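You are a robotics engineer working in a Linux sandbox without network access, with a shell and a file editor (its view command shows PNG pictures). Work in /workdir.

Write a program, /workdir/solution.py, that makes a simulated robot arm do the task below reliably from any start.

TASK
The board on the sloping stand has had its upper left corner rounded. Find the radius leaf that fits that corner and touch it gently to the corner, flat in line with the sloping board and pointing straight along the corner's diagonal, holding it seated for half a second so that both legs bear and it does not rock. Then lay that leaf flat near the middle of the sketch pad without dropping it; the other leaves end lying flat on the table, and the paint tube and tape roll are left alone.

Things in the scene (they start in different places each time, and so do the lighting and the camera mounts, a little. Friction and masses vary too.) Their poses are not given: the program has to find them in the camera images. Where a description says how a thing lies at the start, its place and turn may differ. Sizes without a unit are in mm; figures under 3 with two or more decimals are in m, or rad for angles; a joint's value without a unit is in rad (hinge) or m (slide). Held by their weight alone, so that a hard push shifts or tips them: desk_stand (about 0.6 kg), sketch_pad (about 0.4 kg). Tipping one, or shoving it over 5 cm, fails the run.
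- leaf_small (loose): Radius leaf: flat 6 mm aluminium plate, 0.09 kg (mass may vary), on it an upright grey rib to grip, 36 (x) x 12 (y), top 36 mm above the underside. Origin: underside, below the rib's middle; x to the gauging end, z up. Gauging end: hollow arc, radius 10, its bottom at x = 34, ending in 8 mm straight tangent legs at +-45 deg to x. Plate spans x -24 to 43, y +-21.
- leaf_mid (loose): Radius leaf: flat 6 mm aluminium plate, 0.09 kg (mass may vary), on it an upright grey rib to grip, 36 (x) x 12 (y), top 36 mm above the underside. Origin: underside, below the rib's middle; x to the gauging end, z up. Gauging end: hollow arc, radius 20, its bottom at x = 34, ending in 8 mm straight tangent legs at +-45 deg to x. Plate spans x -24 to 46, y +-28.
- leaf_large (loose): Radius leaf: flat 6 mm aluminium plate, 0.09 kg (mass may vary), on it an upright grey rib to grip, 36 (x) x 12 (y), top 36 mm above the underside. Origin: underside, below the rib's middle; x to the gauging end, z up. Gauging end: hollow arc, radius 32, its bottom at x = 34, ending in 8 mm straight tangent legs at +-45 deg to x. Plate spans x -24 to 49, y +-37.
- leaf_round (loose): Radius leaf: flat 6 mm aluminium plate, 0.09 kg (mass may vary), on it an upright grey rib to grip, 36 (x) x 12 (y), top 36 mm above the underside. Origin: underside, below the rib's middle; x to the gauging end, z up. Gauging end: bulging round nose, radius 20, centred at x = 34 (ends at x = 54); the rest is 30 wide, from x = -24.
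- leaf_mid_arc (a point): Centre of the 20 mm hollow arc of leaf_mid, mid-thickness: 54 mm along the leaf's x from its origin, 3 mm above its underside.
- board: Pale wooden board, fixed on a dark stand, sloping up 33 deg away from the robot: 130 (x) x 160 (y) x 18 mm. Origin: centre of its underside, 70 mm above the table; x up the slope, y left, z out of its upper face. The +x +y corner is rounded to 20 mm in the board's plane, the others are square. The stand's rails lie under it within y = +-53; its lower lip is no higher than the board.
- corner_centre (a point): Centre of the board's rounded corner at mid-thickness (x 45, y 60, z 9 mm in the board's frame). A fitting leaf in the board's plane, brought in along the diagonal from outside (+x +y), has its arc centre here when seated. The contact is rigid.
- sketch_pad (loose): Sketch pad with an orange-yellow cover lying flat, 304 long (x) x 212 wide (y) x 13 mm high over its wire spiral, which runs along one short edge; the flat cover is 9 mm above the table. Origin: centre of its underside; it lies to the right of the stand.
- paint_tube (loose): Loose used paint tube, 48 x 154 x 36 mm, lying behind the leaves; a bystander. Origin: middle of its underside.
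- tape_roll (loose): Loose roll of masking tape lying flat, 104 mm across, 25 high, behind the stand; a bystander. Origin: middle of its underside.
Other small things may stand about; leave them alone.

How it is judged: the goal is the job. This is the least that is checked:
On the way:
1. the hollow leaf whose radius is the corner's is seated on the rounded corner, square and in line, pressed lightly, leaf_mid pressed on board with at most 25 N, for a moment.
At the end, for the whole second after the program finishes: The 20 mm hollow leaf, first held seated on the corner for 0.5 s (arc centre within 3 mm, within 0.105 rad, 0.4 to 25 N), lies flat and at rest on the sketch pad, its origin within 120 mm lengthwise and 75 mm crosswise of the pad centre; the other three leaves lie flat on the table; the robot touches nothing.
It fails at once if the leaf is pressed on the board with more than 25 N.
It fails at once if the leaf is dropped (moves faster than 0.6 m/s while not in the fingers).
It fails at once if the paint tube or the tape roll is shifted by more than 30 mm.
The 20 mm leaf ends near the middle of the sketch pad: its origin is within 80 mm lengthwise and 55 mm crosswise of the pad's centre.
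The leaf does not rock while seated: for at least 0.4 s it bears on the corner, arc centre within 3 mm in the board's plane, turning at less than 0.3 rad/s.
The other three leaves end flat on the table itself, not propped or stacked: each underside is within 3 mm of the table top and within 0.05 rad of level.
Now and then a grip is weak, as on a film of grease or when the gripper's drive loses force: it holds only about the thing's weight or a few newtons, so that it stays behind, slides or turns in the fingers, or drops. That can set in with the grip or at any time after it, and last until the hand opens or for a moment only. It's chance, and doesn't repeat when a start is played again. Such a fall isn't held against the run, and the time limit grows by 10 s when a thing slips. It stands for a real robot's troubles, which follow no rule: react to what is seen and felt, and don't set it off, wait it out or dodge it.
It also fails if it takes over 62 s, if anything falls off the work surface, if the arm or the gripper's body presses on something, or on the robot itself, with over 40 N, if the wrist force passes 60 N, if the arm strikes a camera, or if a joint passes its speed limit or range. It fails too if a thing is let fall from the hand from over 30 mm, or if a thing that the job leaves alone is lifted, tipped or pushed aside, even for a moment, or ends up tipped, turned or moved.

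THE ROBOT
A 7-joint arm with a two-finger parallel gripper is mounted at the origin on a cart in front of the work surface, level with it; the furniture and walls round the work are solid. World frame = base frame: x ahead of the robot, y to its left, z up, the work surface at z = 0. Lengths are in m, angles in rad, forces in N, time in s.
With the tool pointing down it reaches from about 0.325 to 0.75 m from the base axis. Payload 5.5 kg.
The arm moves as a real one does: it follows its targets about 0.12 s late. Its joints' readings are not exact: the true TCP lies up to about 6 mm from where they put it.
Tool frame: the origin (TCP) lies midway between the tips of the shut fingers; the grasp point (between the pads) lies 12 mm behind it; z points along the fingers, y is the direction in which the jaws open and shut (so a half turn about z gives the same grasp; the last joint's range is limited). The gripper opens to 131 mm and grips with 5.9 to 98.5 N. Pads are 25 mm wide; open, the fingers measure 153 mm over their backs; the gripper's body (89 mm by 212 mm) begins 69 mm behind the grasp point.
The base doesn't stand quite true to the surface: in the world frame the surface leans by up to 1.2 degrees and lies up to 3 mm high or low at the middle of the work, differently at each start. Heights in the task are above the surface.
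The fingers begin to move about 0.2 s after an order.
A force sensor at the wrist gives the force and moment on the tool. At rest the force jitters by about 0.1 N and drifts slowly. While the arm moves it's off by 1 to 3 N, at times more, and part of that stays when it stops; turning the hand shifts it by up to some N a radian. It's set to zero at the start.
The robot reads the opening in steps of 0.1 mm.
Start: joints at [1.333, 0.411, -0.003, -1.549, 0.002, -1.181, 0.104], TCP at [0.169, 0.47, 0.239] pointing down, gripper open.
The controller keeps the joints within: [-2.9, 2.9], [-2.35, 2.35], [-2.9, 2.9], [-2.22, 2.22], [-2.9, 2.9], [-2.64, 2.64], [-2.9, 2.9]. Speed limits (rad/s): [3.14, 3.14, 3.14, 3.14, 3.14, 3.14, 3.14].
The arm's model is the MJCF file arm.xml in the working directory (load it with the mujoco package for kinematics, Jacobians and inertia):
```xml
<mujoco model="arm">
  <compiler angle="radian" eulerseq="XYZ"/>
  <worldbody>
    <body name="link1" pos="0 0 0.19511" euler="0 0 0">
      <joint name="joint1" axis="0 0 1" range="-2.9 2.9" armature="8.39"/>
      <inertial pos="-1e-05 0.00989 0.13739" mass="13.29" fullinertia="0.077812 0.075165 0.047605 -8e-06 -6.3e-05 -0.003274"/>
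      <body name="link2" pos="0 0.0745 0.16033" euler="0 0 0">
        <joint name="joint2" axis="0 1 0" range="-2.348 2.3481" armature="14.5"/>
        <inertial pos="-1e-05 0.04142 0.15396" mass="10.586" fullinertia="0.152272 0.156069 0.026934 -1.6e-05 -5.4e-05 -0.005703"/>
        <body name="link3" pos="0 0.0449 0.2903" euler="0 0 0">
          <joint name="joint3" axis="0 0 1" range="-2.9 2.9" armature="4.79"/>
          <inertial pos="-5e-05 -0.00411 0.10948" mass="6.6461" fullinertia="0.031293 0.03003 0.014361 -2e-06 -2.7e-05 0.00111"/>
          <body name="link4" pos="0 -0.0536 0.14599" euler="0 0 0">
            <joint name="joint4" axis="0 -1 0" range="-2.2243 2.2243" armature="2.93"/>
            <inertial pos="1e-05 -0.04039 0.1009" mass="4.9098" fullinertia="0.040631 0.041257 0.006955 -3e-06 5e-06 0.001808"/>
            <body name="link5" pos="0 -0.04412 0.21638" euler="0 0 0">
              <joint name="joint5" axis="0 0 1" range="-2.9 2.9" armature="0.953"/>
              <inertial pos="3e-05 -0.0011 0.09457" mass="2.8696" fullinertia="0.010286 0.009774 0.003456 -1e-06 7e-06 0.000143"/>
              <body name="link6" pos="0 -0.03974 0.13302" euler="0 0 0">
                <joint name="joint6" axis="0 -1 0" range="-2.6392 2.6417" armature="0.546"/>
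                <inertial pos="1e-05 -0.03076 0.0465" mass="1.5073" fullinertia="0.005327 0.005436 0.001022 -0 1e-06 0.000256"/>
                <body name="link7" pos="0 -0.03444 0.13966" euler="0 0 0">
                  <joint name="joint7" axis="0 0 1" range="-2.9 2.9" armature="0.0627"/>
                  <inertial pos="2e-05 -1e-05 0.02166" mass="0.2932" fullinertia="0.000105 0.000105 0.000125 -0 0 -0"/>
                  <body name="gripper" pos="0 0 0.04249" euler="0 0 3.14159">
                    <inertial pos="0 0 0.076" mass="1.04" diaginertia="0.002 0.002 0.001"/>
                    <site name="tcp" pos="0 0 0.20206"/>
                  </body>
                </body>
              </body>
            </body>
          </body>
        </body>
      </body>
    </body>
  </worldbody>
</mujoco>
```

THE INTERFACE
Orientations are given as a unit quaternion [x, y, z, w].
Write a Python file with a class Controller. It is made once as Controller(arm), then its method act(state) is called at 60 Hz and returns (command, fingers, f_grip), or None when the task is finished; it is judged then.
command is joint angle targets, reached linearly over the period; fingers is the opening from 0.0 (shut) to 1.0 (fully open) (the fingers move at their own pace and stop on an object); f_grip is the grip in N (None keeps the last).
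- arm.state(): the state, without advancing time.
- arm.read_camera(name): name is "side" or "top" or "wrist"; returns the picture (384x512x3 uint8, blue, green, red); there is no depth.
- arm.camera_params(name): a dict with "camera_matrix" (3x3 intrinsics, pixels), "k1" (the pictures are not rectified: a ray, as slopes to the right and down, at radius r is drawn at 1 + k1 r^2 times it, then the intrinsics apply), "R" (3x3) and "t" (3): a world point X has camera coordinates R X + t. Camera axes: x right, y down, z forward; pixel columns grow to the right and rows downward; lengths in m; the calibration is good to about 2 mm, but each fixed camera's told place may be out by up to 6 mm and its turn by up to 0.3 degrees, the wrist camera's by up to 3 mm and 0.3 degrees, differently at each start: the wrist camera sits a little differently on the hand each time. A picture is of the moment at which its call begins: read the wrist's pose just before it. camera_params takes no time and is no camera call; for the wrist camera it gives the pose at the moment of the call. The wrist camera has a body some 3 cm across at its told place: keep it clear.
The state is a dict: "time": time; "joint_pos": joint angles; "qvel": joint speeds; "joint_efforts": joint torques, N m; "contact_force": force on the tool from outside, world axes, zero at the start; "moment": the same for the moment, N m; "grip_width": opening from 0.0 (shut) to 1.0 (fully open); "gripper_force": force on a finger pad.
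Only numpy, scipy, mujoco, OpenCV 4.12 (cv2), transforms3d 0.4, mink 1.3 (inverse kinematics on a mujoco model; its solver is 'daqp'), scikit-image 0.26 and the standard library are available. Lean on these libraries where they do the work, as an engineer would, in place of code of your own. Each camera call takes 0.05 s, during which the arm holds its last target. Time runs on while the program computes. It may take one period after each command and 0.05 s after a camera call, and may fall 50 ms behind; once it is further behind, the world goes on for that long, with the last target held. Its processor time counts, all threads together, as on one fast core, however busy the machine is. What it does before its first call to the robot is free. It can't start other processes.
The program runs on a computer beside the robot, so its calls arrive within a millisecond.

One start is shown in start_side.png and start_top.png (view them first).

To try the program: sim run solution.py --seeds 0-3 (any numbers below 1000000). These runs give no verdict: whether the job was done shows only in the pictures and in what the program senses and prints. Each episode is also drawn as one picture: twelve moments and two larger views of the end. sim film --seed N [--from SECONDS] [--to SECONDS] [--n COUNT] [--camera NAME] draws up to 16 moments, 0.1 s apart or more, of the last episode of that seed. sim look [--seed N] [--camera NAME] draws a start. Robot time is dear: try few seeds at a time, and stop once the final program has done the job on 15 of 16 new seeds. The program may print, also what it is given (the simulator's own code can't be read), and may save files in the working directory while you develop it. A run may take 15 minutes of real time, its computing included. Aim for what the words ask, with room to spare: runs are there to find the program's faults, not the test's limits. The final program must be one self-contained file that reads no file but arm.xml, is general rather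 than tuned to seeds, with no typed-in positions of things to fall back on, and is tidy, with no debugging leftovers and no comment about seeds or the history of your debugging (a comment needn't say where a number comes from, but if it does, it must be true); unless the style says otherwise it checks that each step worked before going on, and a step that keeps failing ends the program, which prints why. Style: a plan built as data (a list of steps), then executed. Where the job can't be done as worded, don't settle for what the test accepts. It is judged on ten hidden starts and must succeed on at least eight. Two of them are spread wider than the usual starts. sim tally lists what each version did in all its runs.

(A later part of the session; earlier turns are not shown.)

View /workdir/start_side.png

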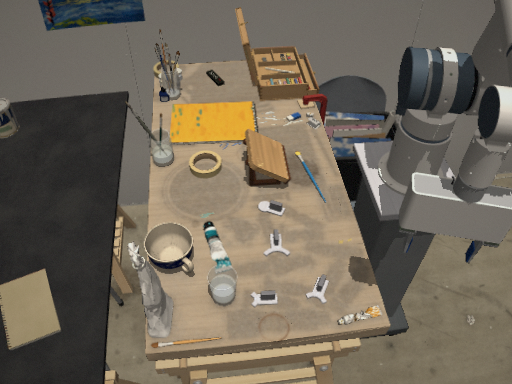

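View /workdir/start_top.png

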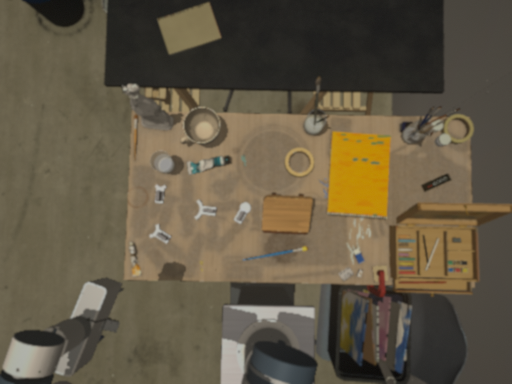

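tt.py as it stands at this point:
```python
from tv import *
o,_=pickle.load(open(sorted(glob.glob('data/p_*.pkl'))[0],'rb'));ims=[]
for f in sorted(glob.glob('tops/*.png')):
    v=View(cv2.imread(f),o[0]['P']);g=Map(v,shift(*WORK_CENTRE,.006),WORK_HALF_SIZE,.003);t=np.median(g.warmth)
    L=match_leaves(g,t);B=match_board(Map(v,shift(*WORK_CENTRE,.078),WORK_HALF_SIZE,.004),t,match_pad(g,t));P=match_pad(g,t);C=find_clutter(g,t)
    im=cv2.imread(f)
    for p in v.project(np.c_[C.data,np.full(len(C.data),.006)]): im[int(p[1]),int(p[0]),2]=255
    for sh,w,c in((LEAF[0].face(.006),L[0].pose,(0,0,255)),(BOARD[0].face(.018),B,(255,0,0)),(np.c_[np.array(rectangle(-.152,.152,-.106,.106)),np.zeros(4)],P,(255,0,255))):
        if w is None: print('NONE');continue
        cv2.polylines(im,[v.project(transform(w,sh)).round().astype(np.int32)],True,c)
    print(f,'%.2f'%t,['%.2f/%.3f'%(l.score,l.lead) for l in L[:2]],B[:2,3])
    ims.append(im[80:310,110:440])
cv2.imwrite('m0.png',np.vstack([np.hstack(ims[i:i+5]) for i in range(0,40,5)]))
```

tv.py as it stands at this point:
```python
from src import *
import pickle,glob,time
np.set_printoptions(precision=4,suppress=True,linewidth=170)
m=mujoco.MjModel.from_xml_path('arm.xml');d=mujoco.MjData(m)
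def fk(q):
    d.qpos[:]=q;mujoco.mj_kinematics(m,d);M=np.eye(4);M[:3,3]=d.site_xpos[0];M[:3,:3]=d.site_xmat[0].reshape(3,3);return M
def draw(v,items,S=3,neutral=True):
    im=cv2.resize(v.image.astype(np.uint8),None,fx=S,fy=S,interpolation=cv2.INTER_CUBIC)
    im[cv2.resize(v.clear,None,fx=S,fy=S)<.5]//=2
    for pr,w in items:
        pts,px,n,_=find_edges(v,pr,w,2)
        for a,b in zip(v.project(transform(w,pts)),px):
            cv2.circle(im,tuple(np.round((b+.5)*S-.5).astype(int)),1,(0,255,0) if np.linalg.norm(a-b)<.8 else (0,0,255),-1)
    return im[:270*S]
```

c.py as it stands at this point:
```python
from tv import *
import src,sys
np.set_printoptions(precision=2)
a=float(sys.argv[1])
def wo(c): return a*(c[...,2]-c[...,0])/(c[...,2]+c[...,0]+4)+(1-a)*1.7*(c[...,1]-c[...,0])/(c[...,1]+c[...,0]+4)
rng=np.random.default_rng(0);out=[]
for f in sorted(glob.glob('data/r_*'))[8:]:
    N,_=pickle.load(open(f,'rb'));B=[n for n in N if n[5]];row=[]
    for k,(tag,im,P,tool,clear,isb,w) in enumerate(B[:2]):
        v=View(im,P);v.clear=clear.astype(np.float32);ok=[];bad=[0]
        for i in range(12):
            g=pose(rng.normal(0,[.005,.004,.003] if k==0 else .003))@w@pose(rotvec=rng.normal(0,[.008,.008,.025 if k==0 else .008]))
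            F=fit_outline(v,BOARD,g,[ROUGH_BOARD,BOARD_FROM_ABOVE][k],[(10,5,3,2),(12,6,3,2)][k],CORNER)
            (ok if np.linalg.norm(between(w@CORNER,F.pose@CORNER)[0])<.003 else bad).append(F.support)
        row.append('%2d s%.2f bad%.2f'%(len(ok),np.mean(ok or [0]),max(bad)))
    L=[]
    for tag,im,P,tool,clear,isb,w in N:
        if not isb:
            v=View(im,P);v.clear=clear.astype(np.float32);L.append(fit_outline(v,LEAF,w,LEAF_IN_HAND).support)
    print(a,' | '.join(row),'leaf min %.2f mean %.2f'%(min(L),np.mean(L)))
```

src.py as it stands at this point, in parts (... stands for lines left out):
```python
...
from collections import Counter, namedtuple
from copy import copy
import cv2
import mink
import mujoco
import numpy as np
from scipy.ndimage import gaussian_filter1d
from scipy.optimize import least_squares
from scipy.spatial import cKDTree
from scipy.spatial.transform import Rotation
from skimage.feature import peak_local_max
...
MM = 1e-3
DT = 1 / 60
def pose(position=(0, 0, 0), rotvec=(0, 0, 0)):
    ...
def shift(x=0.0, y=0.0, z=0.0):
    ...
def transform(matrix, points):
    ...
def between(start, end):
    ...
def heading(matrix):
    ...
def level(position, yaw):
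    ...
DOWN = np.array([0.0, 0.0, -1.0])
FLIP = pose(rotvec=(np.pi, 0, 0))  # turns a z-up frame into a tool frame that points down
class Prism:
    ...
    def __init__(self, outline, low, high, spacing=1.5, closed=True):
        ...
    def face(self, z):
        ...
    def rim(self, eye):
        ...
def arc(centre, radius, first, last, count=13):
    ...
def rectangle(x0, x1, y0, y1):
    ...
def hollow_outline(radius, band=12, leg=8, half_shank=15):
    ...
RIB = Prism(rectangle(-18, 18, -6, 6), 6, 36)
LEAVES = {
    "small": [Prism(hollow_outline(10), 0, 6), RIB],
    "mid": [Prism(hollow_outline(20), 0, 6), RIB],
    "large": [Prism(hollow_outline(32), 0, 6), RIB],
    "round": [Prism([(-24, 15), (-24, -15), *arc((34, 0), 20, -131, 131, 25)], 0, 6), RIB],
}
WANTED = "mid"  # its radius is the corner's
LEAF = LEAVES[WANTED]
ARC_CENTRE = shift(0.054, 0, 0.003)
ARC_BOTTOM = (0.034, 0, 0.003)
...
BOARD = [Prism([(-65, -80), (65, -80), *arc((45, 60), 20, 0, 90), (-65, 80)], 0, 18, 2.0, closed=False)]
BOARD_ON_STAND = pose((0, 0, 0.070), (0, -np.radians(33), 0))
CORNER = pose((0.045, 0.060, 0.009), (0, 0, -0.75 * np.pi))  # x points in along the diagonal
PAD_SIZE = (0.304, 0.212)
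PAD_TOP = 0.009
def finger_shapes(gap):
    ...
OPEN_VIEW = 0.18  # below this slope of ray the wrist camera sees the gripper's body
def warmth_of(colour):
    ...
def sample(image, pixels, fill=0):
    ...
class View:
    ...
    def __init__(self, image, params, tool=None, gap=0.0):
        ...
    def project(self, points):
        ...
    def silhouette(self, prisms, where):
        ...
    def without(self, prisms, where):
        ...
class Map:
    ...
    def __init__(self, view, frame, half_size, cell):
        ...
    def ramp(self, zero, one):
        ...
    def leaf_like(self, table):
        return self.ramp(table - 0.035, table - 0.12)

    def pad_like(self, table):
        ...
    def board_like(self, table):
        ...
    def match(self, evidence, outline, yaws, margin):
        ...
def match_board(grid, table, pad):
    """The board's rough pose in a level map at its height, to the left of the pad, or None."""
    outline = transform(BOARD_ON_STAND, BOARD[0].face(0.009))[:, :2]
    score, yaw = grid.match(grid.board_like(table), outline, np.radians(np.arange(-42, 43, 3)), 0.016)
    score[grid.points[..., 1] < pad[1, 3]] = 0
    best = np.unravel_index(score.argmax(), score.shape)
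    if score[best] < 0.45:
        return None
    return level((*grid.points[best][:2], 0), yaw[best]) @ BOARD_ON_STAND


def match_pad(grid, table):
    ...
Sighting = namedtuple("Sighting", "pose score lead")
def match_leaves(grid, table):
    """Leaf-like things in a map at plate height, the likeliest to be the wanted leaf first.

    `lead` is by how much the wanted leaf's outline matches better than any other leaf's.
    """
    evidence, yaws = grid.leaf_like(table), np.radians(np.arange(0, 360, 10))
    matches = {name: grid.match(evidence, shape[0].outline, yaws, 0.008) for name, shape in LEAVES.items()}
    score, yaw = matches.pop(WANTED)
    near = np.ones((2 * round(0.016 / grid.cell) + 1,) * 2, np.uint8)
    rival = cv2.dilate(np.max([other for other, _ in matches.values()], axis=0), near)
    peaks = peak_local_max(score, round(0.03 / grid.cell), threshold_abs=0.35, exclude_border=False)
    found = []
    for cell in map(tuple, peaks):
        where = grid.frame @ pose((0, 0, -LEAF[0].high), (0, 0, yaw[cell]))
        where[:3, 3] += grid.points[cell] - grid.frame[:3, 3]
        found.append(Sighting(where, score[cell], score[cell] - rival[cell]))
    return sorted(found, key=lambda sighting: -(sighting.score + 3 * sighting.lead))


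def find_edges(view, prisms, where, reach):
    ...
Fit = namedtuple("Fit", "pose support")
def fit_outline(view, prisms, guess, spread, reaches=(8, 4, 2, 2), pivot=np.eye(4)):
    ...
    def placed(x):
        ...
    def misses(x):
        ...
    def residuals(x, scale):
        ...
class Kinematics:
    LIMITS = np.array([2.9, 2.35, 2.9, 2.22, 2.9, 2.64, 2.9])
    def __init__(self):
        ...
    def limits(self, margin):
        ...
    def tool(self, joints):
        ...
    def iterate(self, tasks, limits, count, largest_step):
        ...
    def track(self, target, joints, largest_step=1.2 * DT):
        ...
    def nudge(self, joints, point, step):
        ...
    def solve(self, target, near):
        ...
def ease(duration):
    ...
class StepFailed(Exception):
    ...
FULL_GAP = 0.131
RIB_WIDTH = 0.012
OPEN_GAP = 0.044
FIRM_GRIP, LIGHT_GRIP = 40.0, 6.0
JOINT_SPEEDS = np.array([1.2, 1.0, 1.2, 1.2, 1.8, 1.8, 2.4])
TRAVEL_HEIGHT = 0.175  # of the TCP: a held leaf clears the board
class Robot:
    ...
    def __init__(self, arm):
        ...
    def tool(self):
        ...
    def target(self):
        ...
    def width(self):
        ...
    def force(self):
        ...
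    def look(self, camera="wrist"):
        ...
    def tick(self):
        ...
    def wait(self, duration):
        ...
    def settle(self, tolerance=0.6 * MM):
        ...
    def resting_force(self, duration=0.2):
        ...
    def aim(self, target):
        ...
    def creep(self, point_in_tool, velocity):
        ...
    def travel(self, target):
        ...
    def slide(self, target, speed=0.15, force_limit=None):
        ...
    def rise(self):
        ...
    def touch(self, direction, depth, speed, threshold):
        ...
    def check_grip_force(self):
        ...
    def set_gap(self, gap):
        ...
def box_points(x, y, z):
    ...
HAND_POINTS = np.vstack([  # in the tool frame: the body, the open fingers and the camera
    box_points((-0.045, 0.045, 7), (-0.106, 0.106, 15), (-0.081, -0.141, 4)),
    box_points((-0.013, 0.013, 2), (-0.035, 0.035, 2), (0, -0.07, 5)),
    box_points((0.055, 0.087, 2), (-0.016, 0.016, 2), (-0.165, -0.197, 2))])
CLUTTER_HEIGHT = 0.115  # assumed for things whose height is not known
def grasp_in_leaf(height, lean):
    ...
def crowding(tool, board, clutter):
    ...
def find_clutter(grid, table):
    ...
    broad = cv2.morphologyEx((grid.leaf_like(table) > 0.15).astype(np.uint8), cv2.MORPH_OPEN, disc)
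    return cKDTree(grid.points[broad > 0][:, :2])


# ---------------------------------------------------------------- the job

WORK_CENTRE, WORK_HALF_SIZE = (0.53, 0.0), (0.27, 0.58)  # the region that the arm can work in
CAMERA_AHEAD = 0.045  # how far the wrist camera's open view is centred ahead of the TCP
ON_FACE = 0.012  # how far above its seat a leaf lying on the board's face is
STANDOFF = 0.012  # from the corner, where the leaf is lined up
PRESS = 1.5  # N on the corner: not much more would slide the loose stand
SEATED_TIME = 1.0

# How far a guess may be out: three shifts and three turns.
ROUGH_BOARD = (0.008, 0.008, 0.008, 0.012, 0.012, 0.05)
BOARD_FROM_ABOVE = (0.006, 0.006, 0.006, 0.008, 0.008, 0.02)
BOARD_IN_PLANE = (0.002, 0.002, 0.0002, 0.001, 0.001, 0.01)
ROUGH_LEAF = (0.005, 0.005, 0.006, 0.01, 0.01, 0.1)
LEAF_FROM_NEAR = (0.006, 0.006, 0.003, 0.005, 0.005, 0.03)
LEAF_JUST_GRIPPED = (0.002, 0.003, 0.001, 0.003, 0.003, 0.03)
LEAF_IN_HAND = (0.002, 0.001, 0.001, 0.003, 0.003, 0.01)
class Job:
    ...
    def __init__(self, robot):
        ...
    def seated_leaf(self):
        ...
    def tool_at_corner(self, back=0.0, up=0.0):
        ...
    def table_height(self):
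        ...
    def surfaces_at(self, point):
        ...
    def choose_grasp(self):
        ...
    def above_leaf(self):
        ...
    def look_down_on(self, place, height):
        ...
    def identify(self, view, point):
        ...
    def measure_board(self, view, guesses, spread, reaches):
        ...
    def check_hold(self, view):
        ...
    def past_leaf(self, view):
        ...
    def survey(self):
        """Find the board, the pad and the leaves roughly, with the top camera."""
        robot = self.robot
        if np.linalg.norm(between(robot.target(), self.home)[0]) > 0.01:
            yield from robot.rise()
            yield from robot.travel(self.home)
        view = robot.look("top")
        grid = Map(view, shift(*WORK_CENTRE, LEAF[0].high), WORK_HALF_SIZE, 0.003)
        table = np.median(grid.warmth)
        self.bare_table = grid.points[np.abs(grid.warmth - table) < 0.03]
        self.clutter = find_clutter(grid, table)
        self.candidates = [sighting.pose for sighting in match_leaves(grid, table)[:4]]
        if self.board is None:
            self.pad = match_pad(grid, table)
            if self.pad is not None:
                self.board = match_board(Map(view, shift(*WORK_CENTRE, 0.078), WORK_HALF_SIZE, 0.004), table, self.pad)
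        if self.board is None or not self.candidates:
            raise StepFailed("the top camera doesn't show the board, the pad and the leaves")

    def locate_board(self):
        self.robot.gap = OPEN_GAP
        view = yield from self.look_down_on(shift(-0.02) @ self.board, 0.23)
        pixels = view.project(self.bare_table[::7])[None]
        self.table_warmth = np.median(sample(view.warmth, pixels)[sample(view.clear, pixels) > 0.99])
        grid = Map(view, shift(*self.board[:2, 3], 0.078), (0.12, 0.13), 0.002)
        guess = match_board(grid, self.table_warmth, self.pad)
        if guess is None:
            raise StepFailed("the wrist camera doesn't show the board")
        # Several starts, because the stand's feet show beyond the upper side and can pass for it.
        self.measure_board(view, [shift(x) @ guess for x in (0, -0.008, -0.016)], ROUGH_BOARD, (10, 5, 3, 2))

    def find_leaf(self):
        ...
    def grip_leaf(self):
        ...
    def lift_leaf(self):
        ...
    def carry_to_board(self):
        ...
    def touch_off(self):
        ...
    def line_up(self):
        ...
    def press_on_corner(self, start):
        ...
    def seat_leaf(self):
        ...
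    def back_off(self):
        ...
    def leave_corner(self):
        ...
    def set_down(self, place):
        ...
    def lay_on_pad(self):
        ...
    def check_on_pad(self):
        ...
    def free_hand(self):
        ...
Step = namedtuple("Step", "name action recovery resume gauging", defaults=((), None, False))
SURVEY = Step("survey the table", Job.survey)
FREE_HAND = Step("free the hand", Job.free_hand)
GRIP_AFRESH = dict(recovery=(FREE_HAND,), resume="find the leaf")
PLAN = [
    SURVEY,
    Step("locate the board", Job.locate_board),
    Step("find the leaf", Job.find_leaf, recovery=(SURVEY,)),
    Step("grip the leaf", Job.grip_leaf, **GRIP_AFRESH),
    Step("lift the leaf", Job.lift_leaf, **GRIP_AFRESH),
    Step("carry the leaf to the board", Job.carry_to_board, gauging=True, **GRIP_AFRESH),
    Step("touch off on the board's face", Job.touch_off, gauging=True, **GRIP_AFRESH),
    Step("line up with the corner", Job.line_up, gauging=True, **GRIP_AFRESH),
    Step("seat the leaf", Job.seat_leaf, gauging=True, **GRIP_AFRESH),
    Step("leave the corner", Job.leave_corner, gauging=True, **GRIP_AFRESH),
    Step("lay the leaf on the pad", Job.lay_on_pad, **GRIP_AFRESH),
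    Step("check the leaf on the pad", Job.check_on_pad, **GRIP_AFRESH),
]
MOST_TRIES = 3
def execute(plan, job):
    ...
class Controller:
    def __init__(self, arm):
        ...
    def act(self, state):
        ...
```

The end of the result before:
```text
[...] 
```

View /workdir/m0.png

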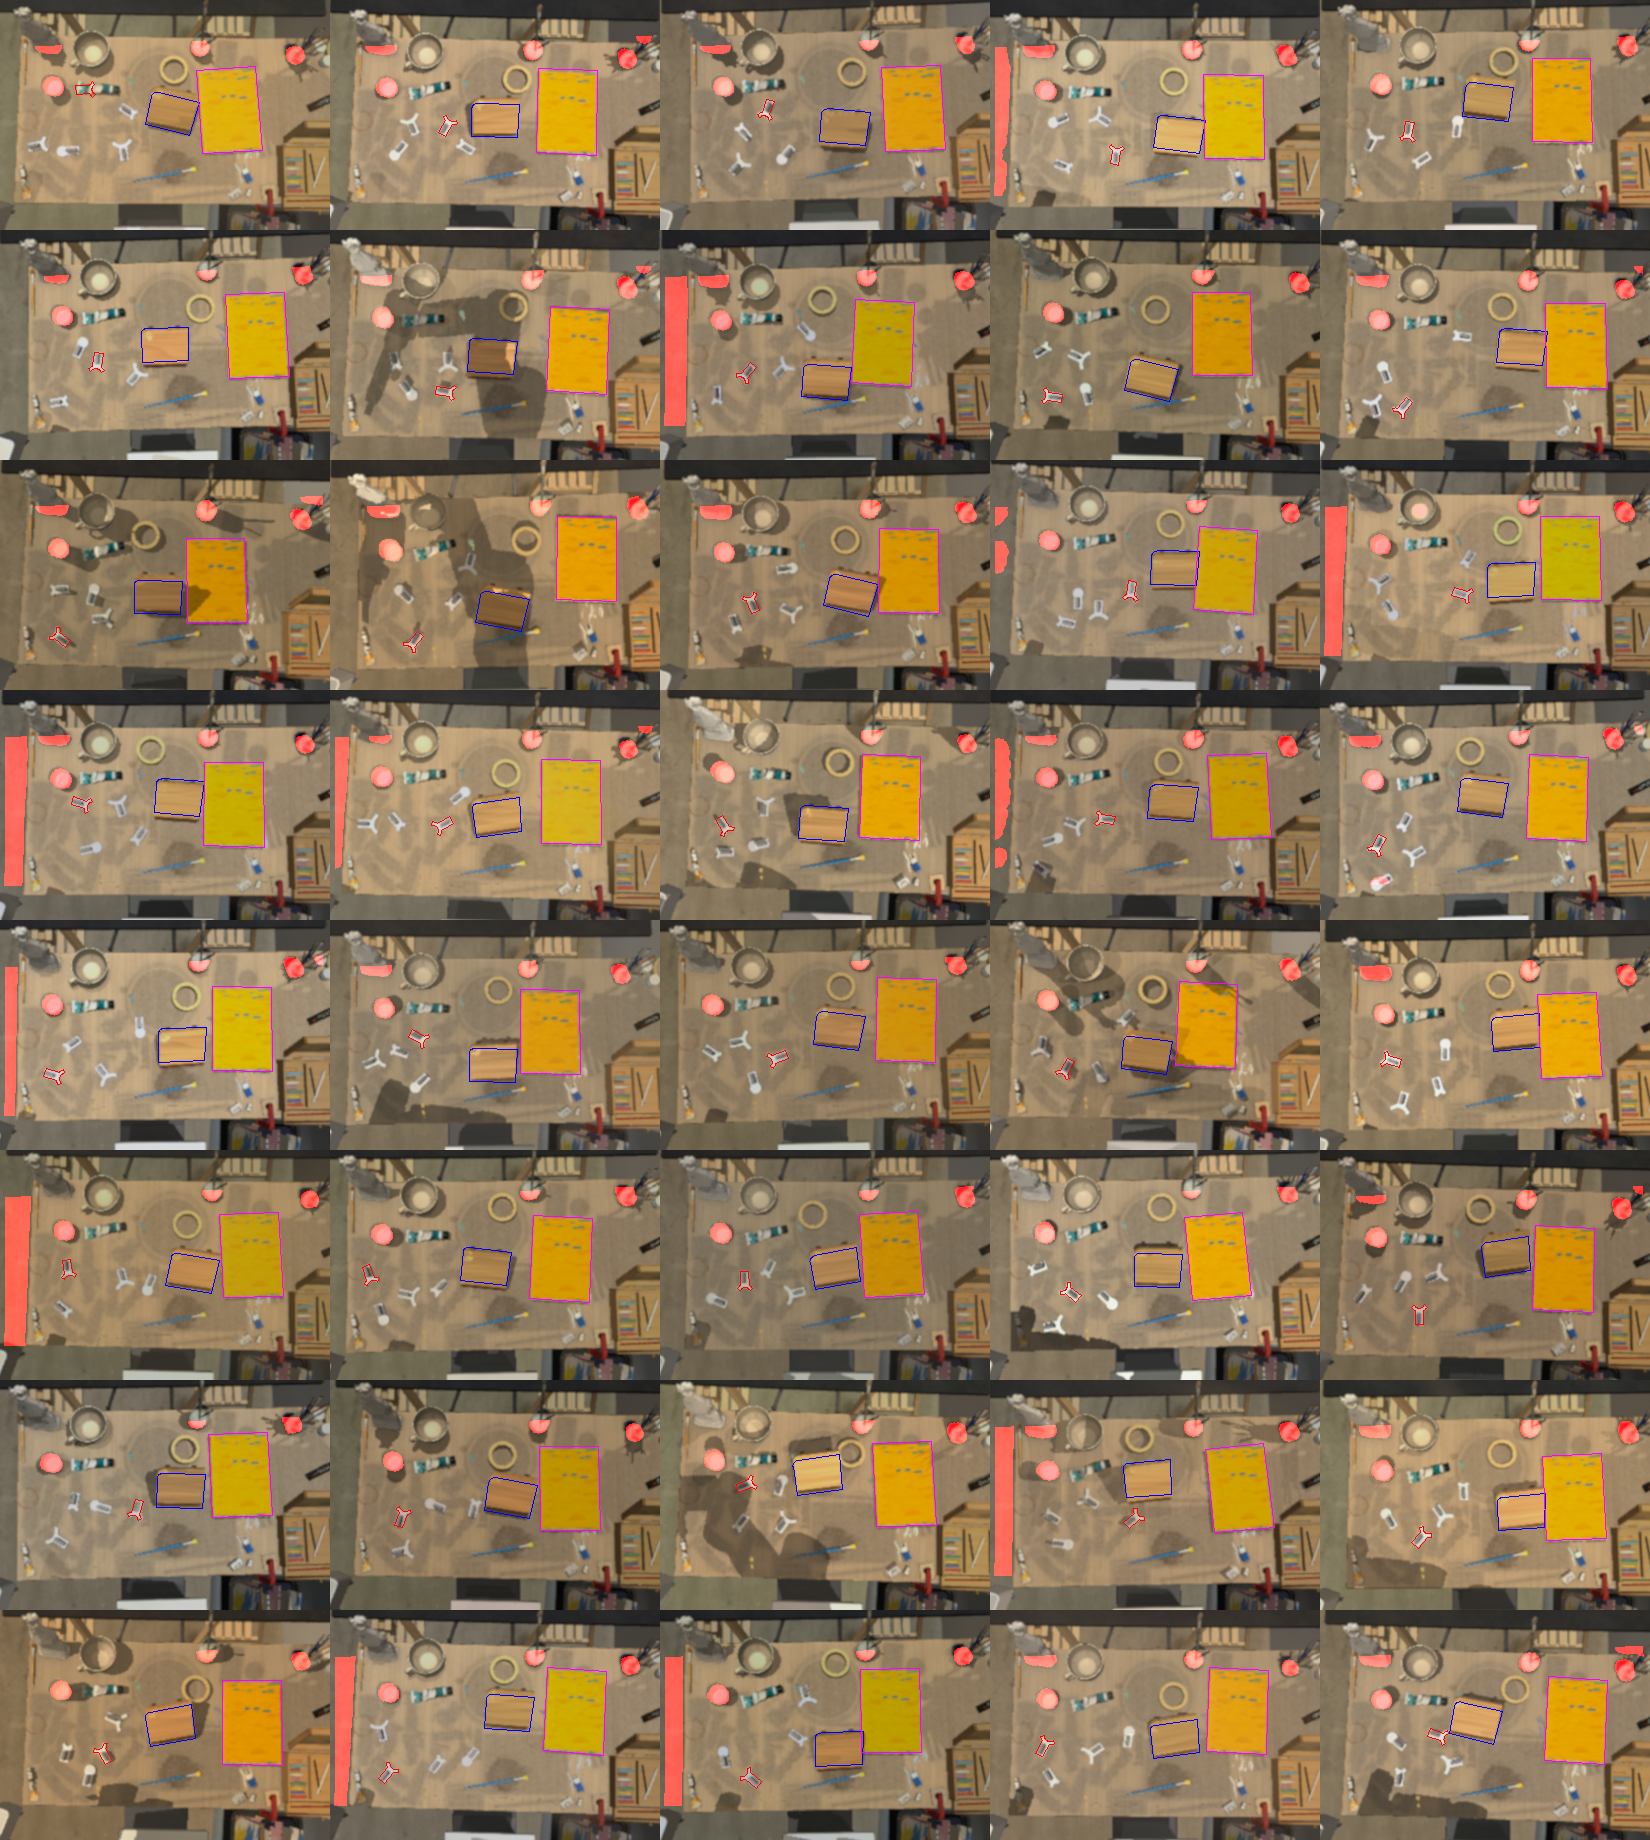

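```bash
cd /workdir; python - <<'E'
s=open('src.py').read()
def rep(a,b):
    global s
    assert s.count(a)==1,(s.count(a),a); s=s.replace(a,b)
rep("    outline = transform(BOARD_ON_STAND, BOARD[0].face(0.009))[:, :2]\n","    outline = np.array(rectangle(-72, 58, -81, 81)) * MM  # as seen from above, with the stand's lip\n")
rep("for x in (0, -0.008, -0.016)], ROUGH_BOARD, (10, 5, 3, 2))","for x in np.linspace(-0.016, 0.016, 5)], ROUGH_BOARD, (8, 5, 3, 2))")
rep("self.ramp(table - 0.035, table - 0.12)","self.ramp(table - 0.03, table - 0.11)")
rep("sighting.score + 3 * sighting.lead","sighting.score + 2 * sighting.lead")
rep("        self.candidates = [sighting.pose for sighting in match_leaves(grid, table)[:4]]\n","""        places = (sighting.pose for sighting in match_leaves(grid, table) if sighting.score > 0.45)
        self.candidates = [place for place in places if np.hypot(*place[:2, 3]) < REACH
                           and self.clutter.query(place[:2, 3])[0] > 0.025][:4]
""")
rep("CAMERA_AHEAD =","REACH = 0.76\nCAMERA_AHEAD =")
open('src.py','w').write(s)
E
python tt.py | tr -d "[]'," | awk '{printf "%s %s %s %s %s| ", $1,$3,$4,$5,$6}'; echo
(cat src.py devtail.py after.py drop.py; echo "WHEN=(11,1.6)") > dev.py; sim run dev.py --seeds 8-9
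```

```text
tops/100.png 0.60/-0.033 0.62/-0.050 0.554 -0.024| tops/101.png 0.73/0.043 0.72/-0.012 0.526 0.004| tops/102.png 0.78/0.054 0.69/-0.028 0.478 -0.06| tops/103.png 0.77/0.042 0.73/-0.030 0.458 -0.072| tops/104.png 0.68/0.033 0.67/-0.051 0.594 -0.012| tops/105.png 0.66/0.012 0.64/-0.026 0.526 0.004| tops/106.png 0.73/0.048 0.71/-0.032 0.482 0.02| tops/107.png 0.66/0.021 0.72/-0.036 0.418 0.004| tops/108.png 0.67/-0.037 0.62/-0.015 0.426 0.02| tops/109.png 0.60/-0.030 0.62/-0.066 0.51 -0.116| tops/110.png 0.72/0.034 0.71/-0.029 0.47 0.032| tops/111.png 0.65/0.020 0.67/-0.060 0.426 -0.02| tops/112.png 0.73/0.052 0.74/-0.029 0.478 -0.084| tops/113.png 0.75/0.040 0.71/-0.045 0.546 -0.064| tops/114.png 0.65/0.002 0.64/-0.025 0.502 -0.084| tops/115.png 0.69/0.023 0.71/-0.035 0.546 -0.04| tops/116.png 0.61/-0.014 0.57/-0.004 0.502 0.| tops/117.png 0.70/0.040 0.73/-0.019 0.462 0.012| tops/118.png 0.77/0.048 0.71/-0.043 0.55 -0.06| tops/119.png 0.65/0.010 0.68/-0.026 0.574 0.008| tops/120.png 0.66/0.007 0.67/-0.038 0.49 -0.052| tops/121.png 0.79/0.069 0.70/-0.053 0.442 0.012| tops/122.png 0.63/-0.016 0.58/-0.004 0.562 -0.044| tops/123.png 0.71/0.044 0.67/-0.041 0.482 0.036| tops/124.png 0.61/-0.009 0.58/-0.038 0.554 -0.096| tops/125.png 0.65/0.006 0.62/-0.027 0.518 -0.092| tops/126.png 0.74/0.032 0.72/-0.039 0.518 0.04| tops/127.png 0.75/0.072 0.73/-0.039 0.534 -0.028| tops/128.png 0.73/0.047 0.69/-0.043 0.53 -0.004| tops/129.png 0.70/0.035 0.67/-0.034 0.574 -0.072| tops/130.png 0.73/0.038 0.72/-0.018 0.562 -0.048| tops/131.png 0.74/0.035 0.72/-0.027 0.538 -0.052| tops/132.png 0.74/0.054 0.68/-0.032 0.618 0.028| tops/133.png 0.77/0.064 0.70/-0.041 0.578 0.028| tops/134.png 0.65/0.012 0.69/-0.047 0.482 -0.116| tops/135.png 0.75/0.058 0.70/-0.047 0.542 -0.012| tops/136.png 0.70/0.031 0.68/-0.031 0.59 -0.048| tops/137.png 0.63/-0.011 0.61/-0.005 0.442 -0.036| tops/138.png 0.72/0.042 0.69/-0.055 0.494 -0.06| tops/139.png 0.74/0.027 0.71/-0.042 0.558 0.032| 
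seed 8: ran (43.03 s, 0.62 s of it while the program computed)
  peaks (forces smoothed over 0.04 s; joint_speed as a share of its limit): {'wrist_N': 5.31, 'joint_speed': 0.76}
  printed:
        leaf 0.319 [0.4  0.36 0.37] [ 332.35 -313.06   -3.23] [-0.02  0.02 26.76]
        leaf 0.481 [0.54 0.42 0.53] [ 267.26 -262.8     4.35] [  0.01  -0.   124.03]
        grasp 0.013 0.0 [ 3. -0. 15.] [180.   0.   0.]
        touch-off error 2.28
        SEAT 0.76:1.0/0.8 0.80:1.6/0.2 0.78:1.6/-0.1 0.78:1.4/-0.2 0.80:1.5/-0.0 0.76:2.0/0.2 [-0.4  -0.01  0.13] [-0.46 -5.42 -6.15]
    27.8 s: 'lay the leaf on the pad' failed: the leaf has left the fingers
        grasp 0.013 0.0 [ 3. -0. 15.] [180.   0.   0.]
        laid 0.000 10.46 [ 573.97 -208.67   11.17] [  0.02  -0.01 -90.99]
    Done: the leaf was seated on the corner and lies on the pad.
    data/r_1799219059491194559.pkl 0.0 0.0 2.1 6.3 9.5 11.2 14.3 18.1 19.8 24.5 25.6 27.8 28.5 29.7 33.6 35.3 40.6 minforce 39.865286350250244
seed 9: ran (49.18 s, 0.58 s of it while the program computed)
  peaks (forces smoothed over 0.04 s; joint_speed as a share of its limit): {'wrist_N': 3.85, 'joint_speed': 0.75}
  printed:
        grasp 0.026 0.0 [ 9.   -0.   25.61] [180. -30.   0.]
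        touch-off error 1.15
        SEAT 0.73:1.3/-0.0 0.71:1.8/-0.0 0.68:1.7/0.3 0.66:1.4/0.3 0.68:1.3/0.2 [ 0.   -0.08  0.18] [ 0.19 -6.82 -6.24]
    24.7 s: 'lay the leaf on the pad' failed: the leaf has left the fingers
        grasp 0.013 0.0 [ 3. -0. 15.] [180.   0.   0.]
    30.2 s: 'lift the leaf' failed: the grip has weakened to 21.0 N
        laid 0.000 8.26 [ 593.31 -287.37   13.79] [ -0.    -0.05 -85.97]
        grasp 0.013 0.0 [ 3. -0. 15.] [180.   0.   0.]
        laid 0.000 8.26 [ 593.25 -287.6    13.84] [  0.    -0.04 -86.01]
    Done: the leaf was seated on the corner and lies on the pad.
    data/r_1799219081776698542.pkl 0.0 0.0 2.0 3.1 6.9 8.6 10.3 14.4 16.2 21.3 22.5 24.7 25.4 26.5 29.6 30.2 36.2 37.9 41.1 42.7 46.7 minforce 20.973835587501526
seed 8 drawn, picture: /workdir/pics/film_26_8.png
seed 9 drawn, picture: /workdir/pics/film_26_9.png
2 run
```

```bash
cd /workdir; for s in 5 8 9; do f=$(sim look --seed $s --camera top | awk '{print $2}'); mv $f tops/x$s.png; done; cat > c.py <<'E'
from tv import *
import src,sys
o,_=pickle.load(open(sorted(glob.glob('data/p_*.pkl'))[0],'rb'))
G=[Map(View(cv2.imread(f),o[0]['P']),shift(*WORK_CENTRE,.006),WORK_HALF_SIZE,.003) for f in sorted(glob.glob('tops/*.png'))]
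a,b=map(float,sys.argv[1:3])
Map.leaf_like=lambda s,t:s.ramp(t-a,t-b)
R=[]
for g in G:
    L=match_leaves(g,np.median(g.warmth));R.append((L[0].score,L[0].lead,L[0].score+2*L[0].lead-L[1].score-2*L[1].lead))
R=np.array(R);print(a,b,'min',R.min(0),'p10',np.percentile(R,10,axis=0),'mean',R.mean(0))
E
python c.py .035 .12 & python c.py .05 .14 & python c.py .06 .12 & python c.py .04 .17 & wait; python c.py .07 .15 & python c.py .08 .13 & python c.py .06 .17 & wait
```

```text
0.06 0.12 min [ 0.6487 -0.0137  0.0478] p10 [0.7003 0.0262 0.1274] mean [0.7696 0.0515 0.2363]
0.05 0.14 min [ 0.6494 -0.0038  0.0358] p10 [0.6658 0.0286 0.1422] mean [0.74   0.0475 0.2197]
0.04 0.17 min [0.4941 0.0067 0.0726] p10 [0.5506 0.0268 0.1121] mean [0.6536 0.0421 0.1848]
0.035 0.12 min [ 0.5421 -0.0581  0.0024] p10 [0.6417 0.0041 0.0416] mean [0.7148 0.0351 0.1641]
0.06 0.17 min [0.4629 0.006  0.0127] p10 [0.5295 0.0257 0.1383] mean [0.6637 0.0451 0.2155]
0.07 0.15 min [ 0.5337 -0.0025  0.0434] p10 [0.628  0.0235 0.1641] mean [0.7357 0.0476 0.2392]
0.08 0.13 min [ 0.6501 -0.0141  0.0736] p10 [0.7241 0.0202 0.1438] mean [0.7916 0.0511 0.2608]
```

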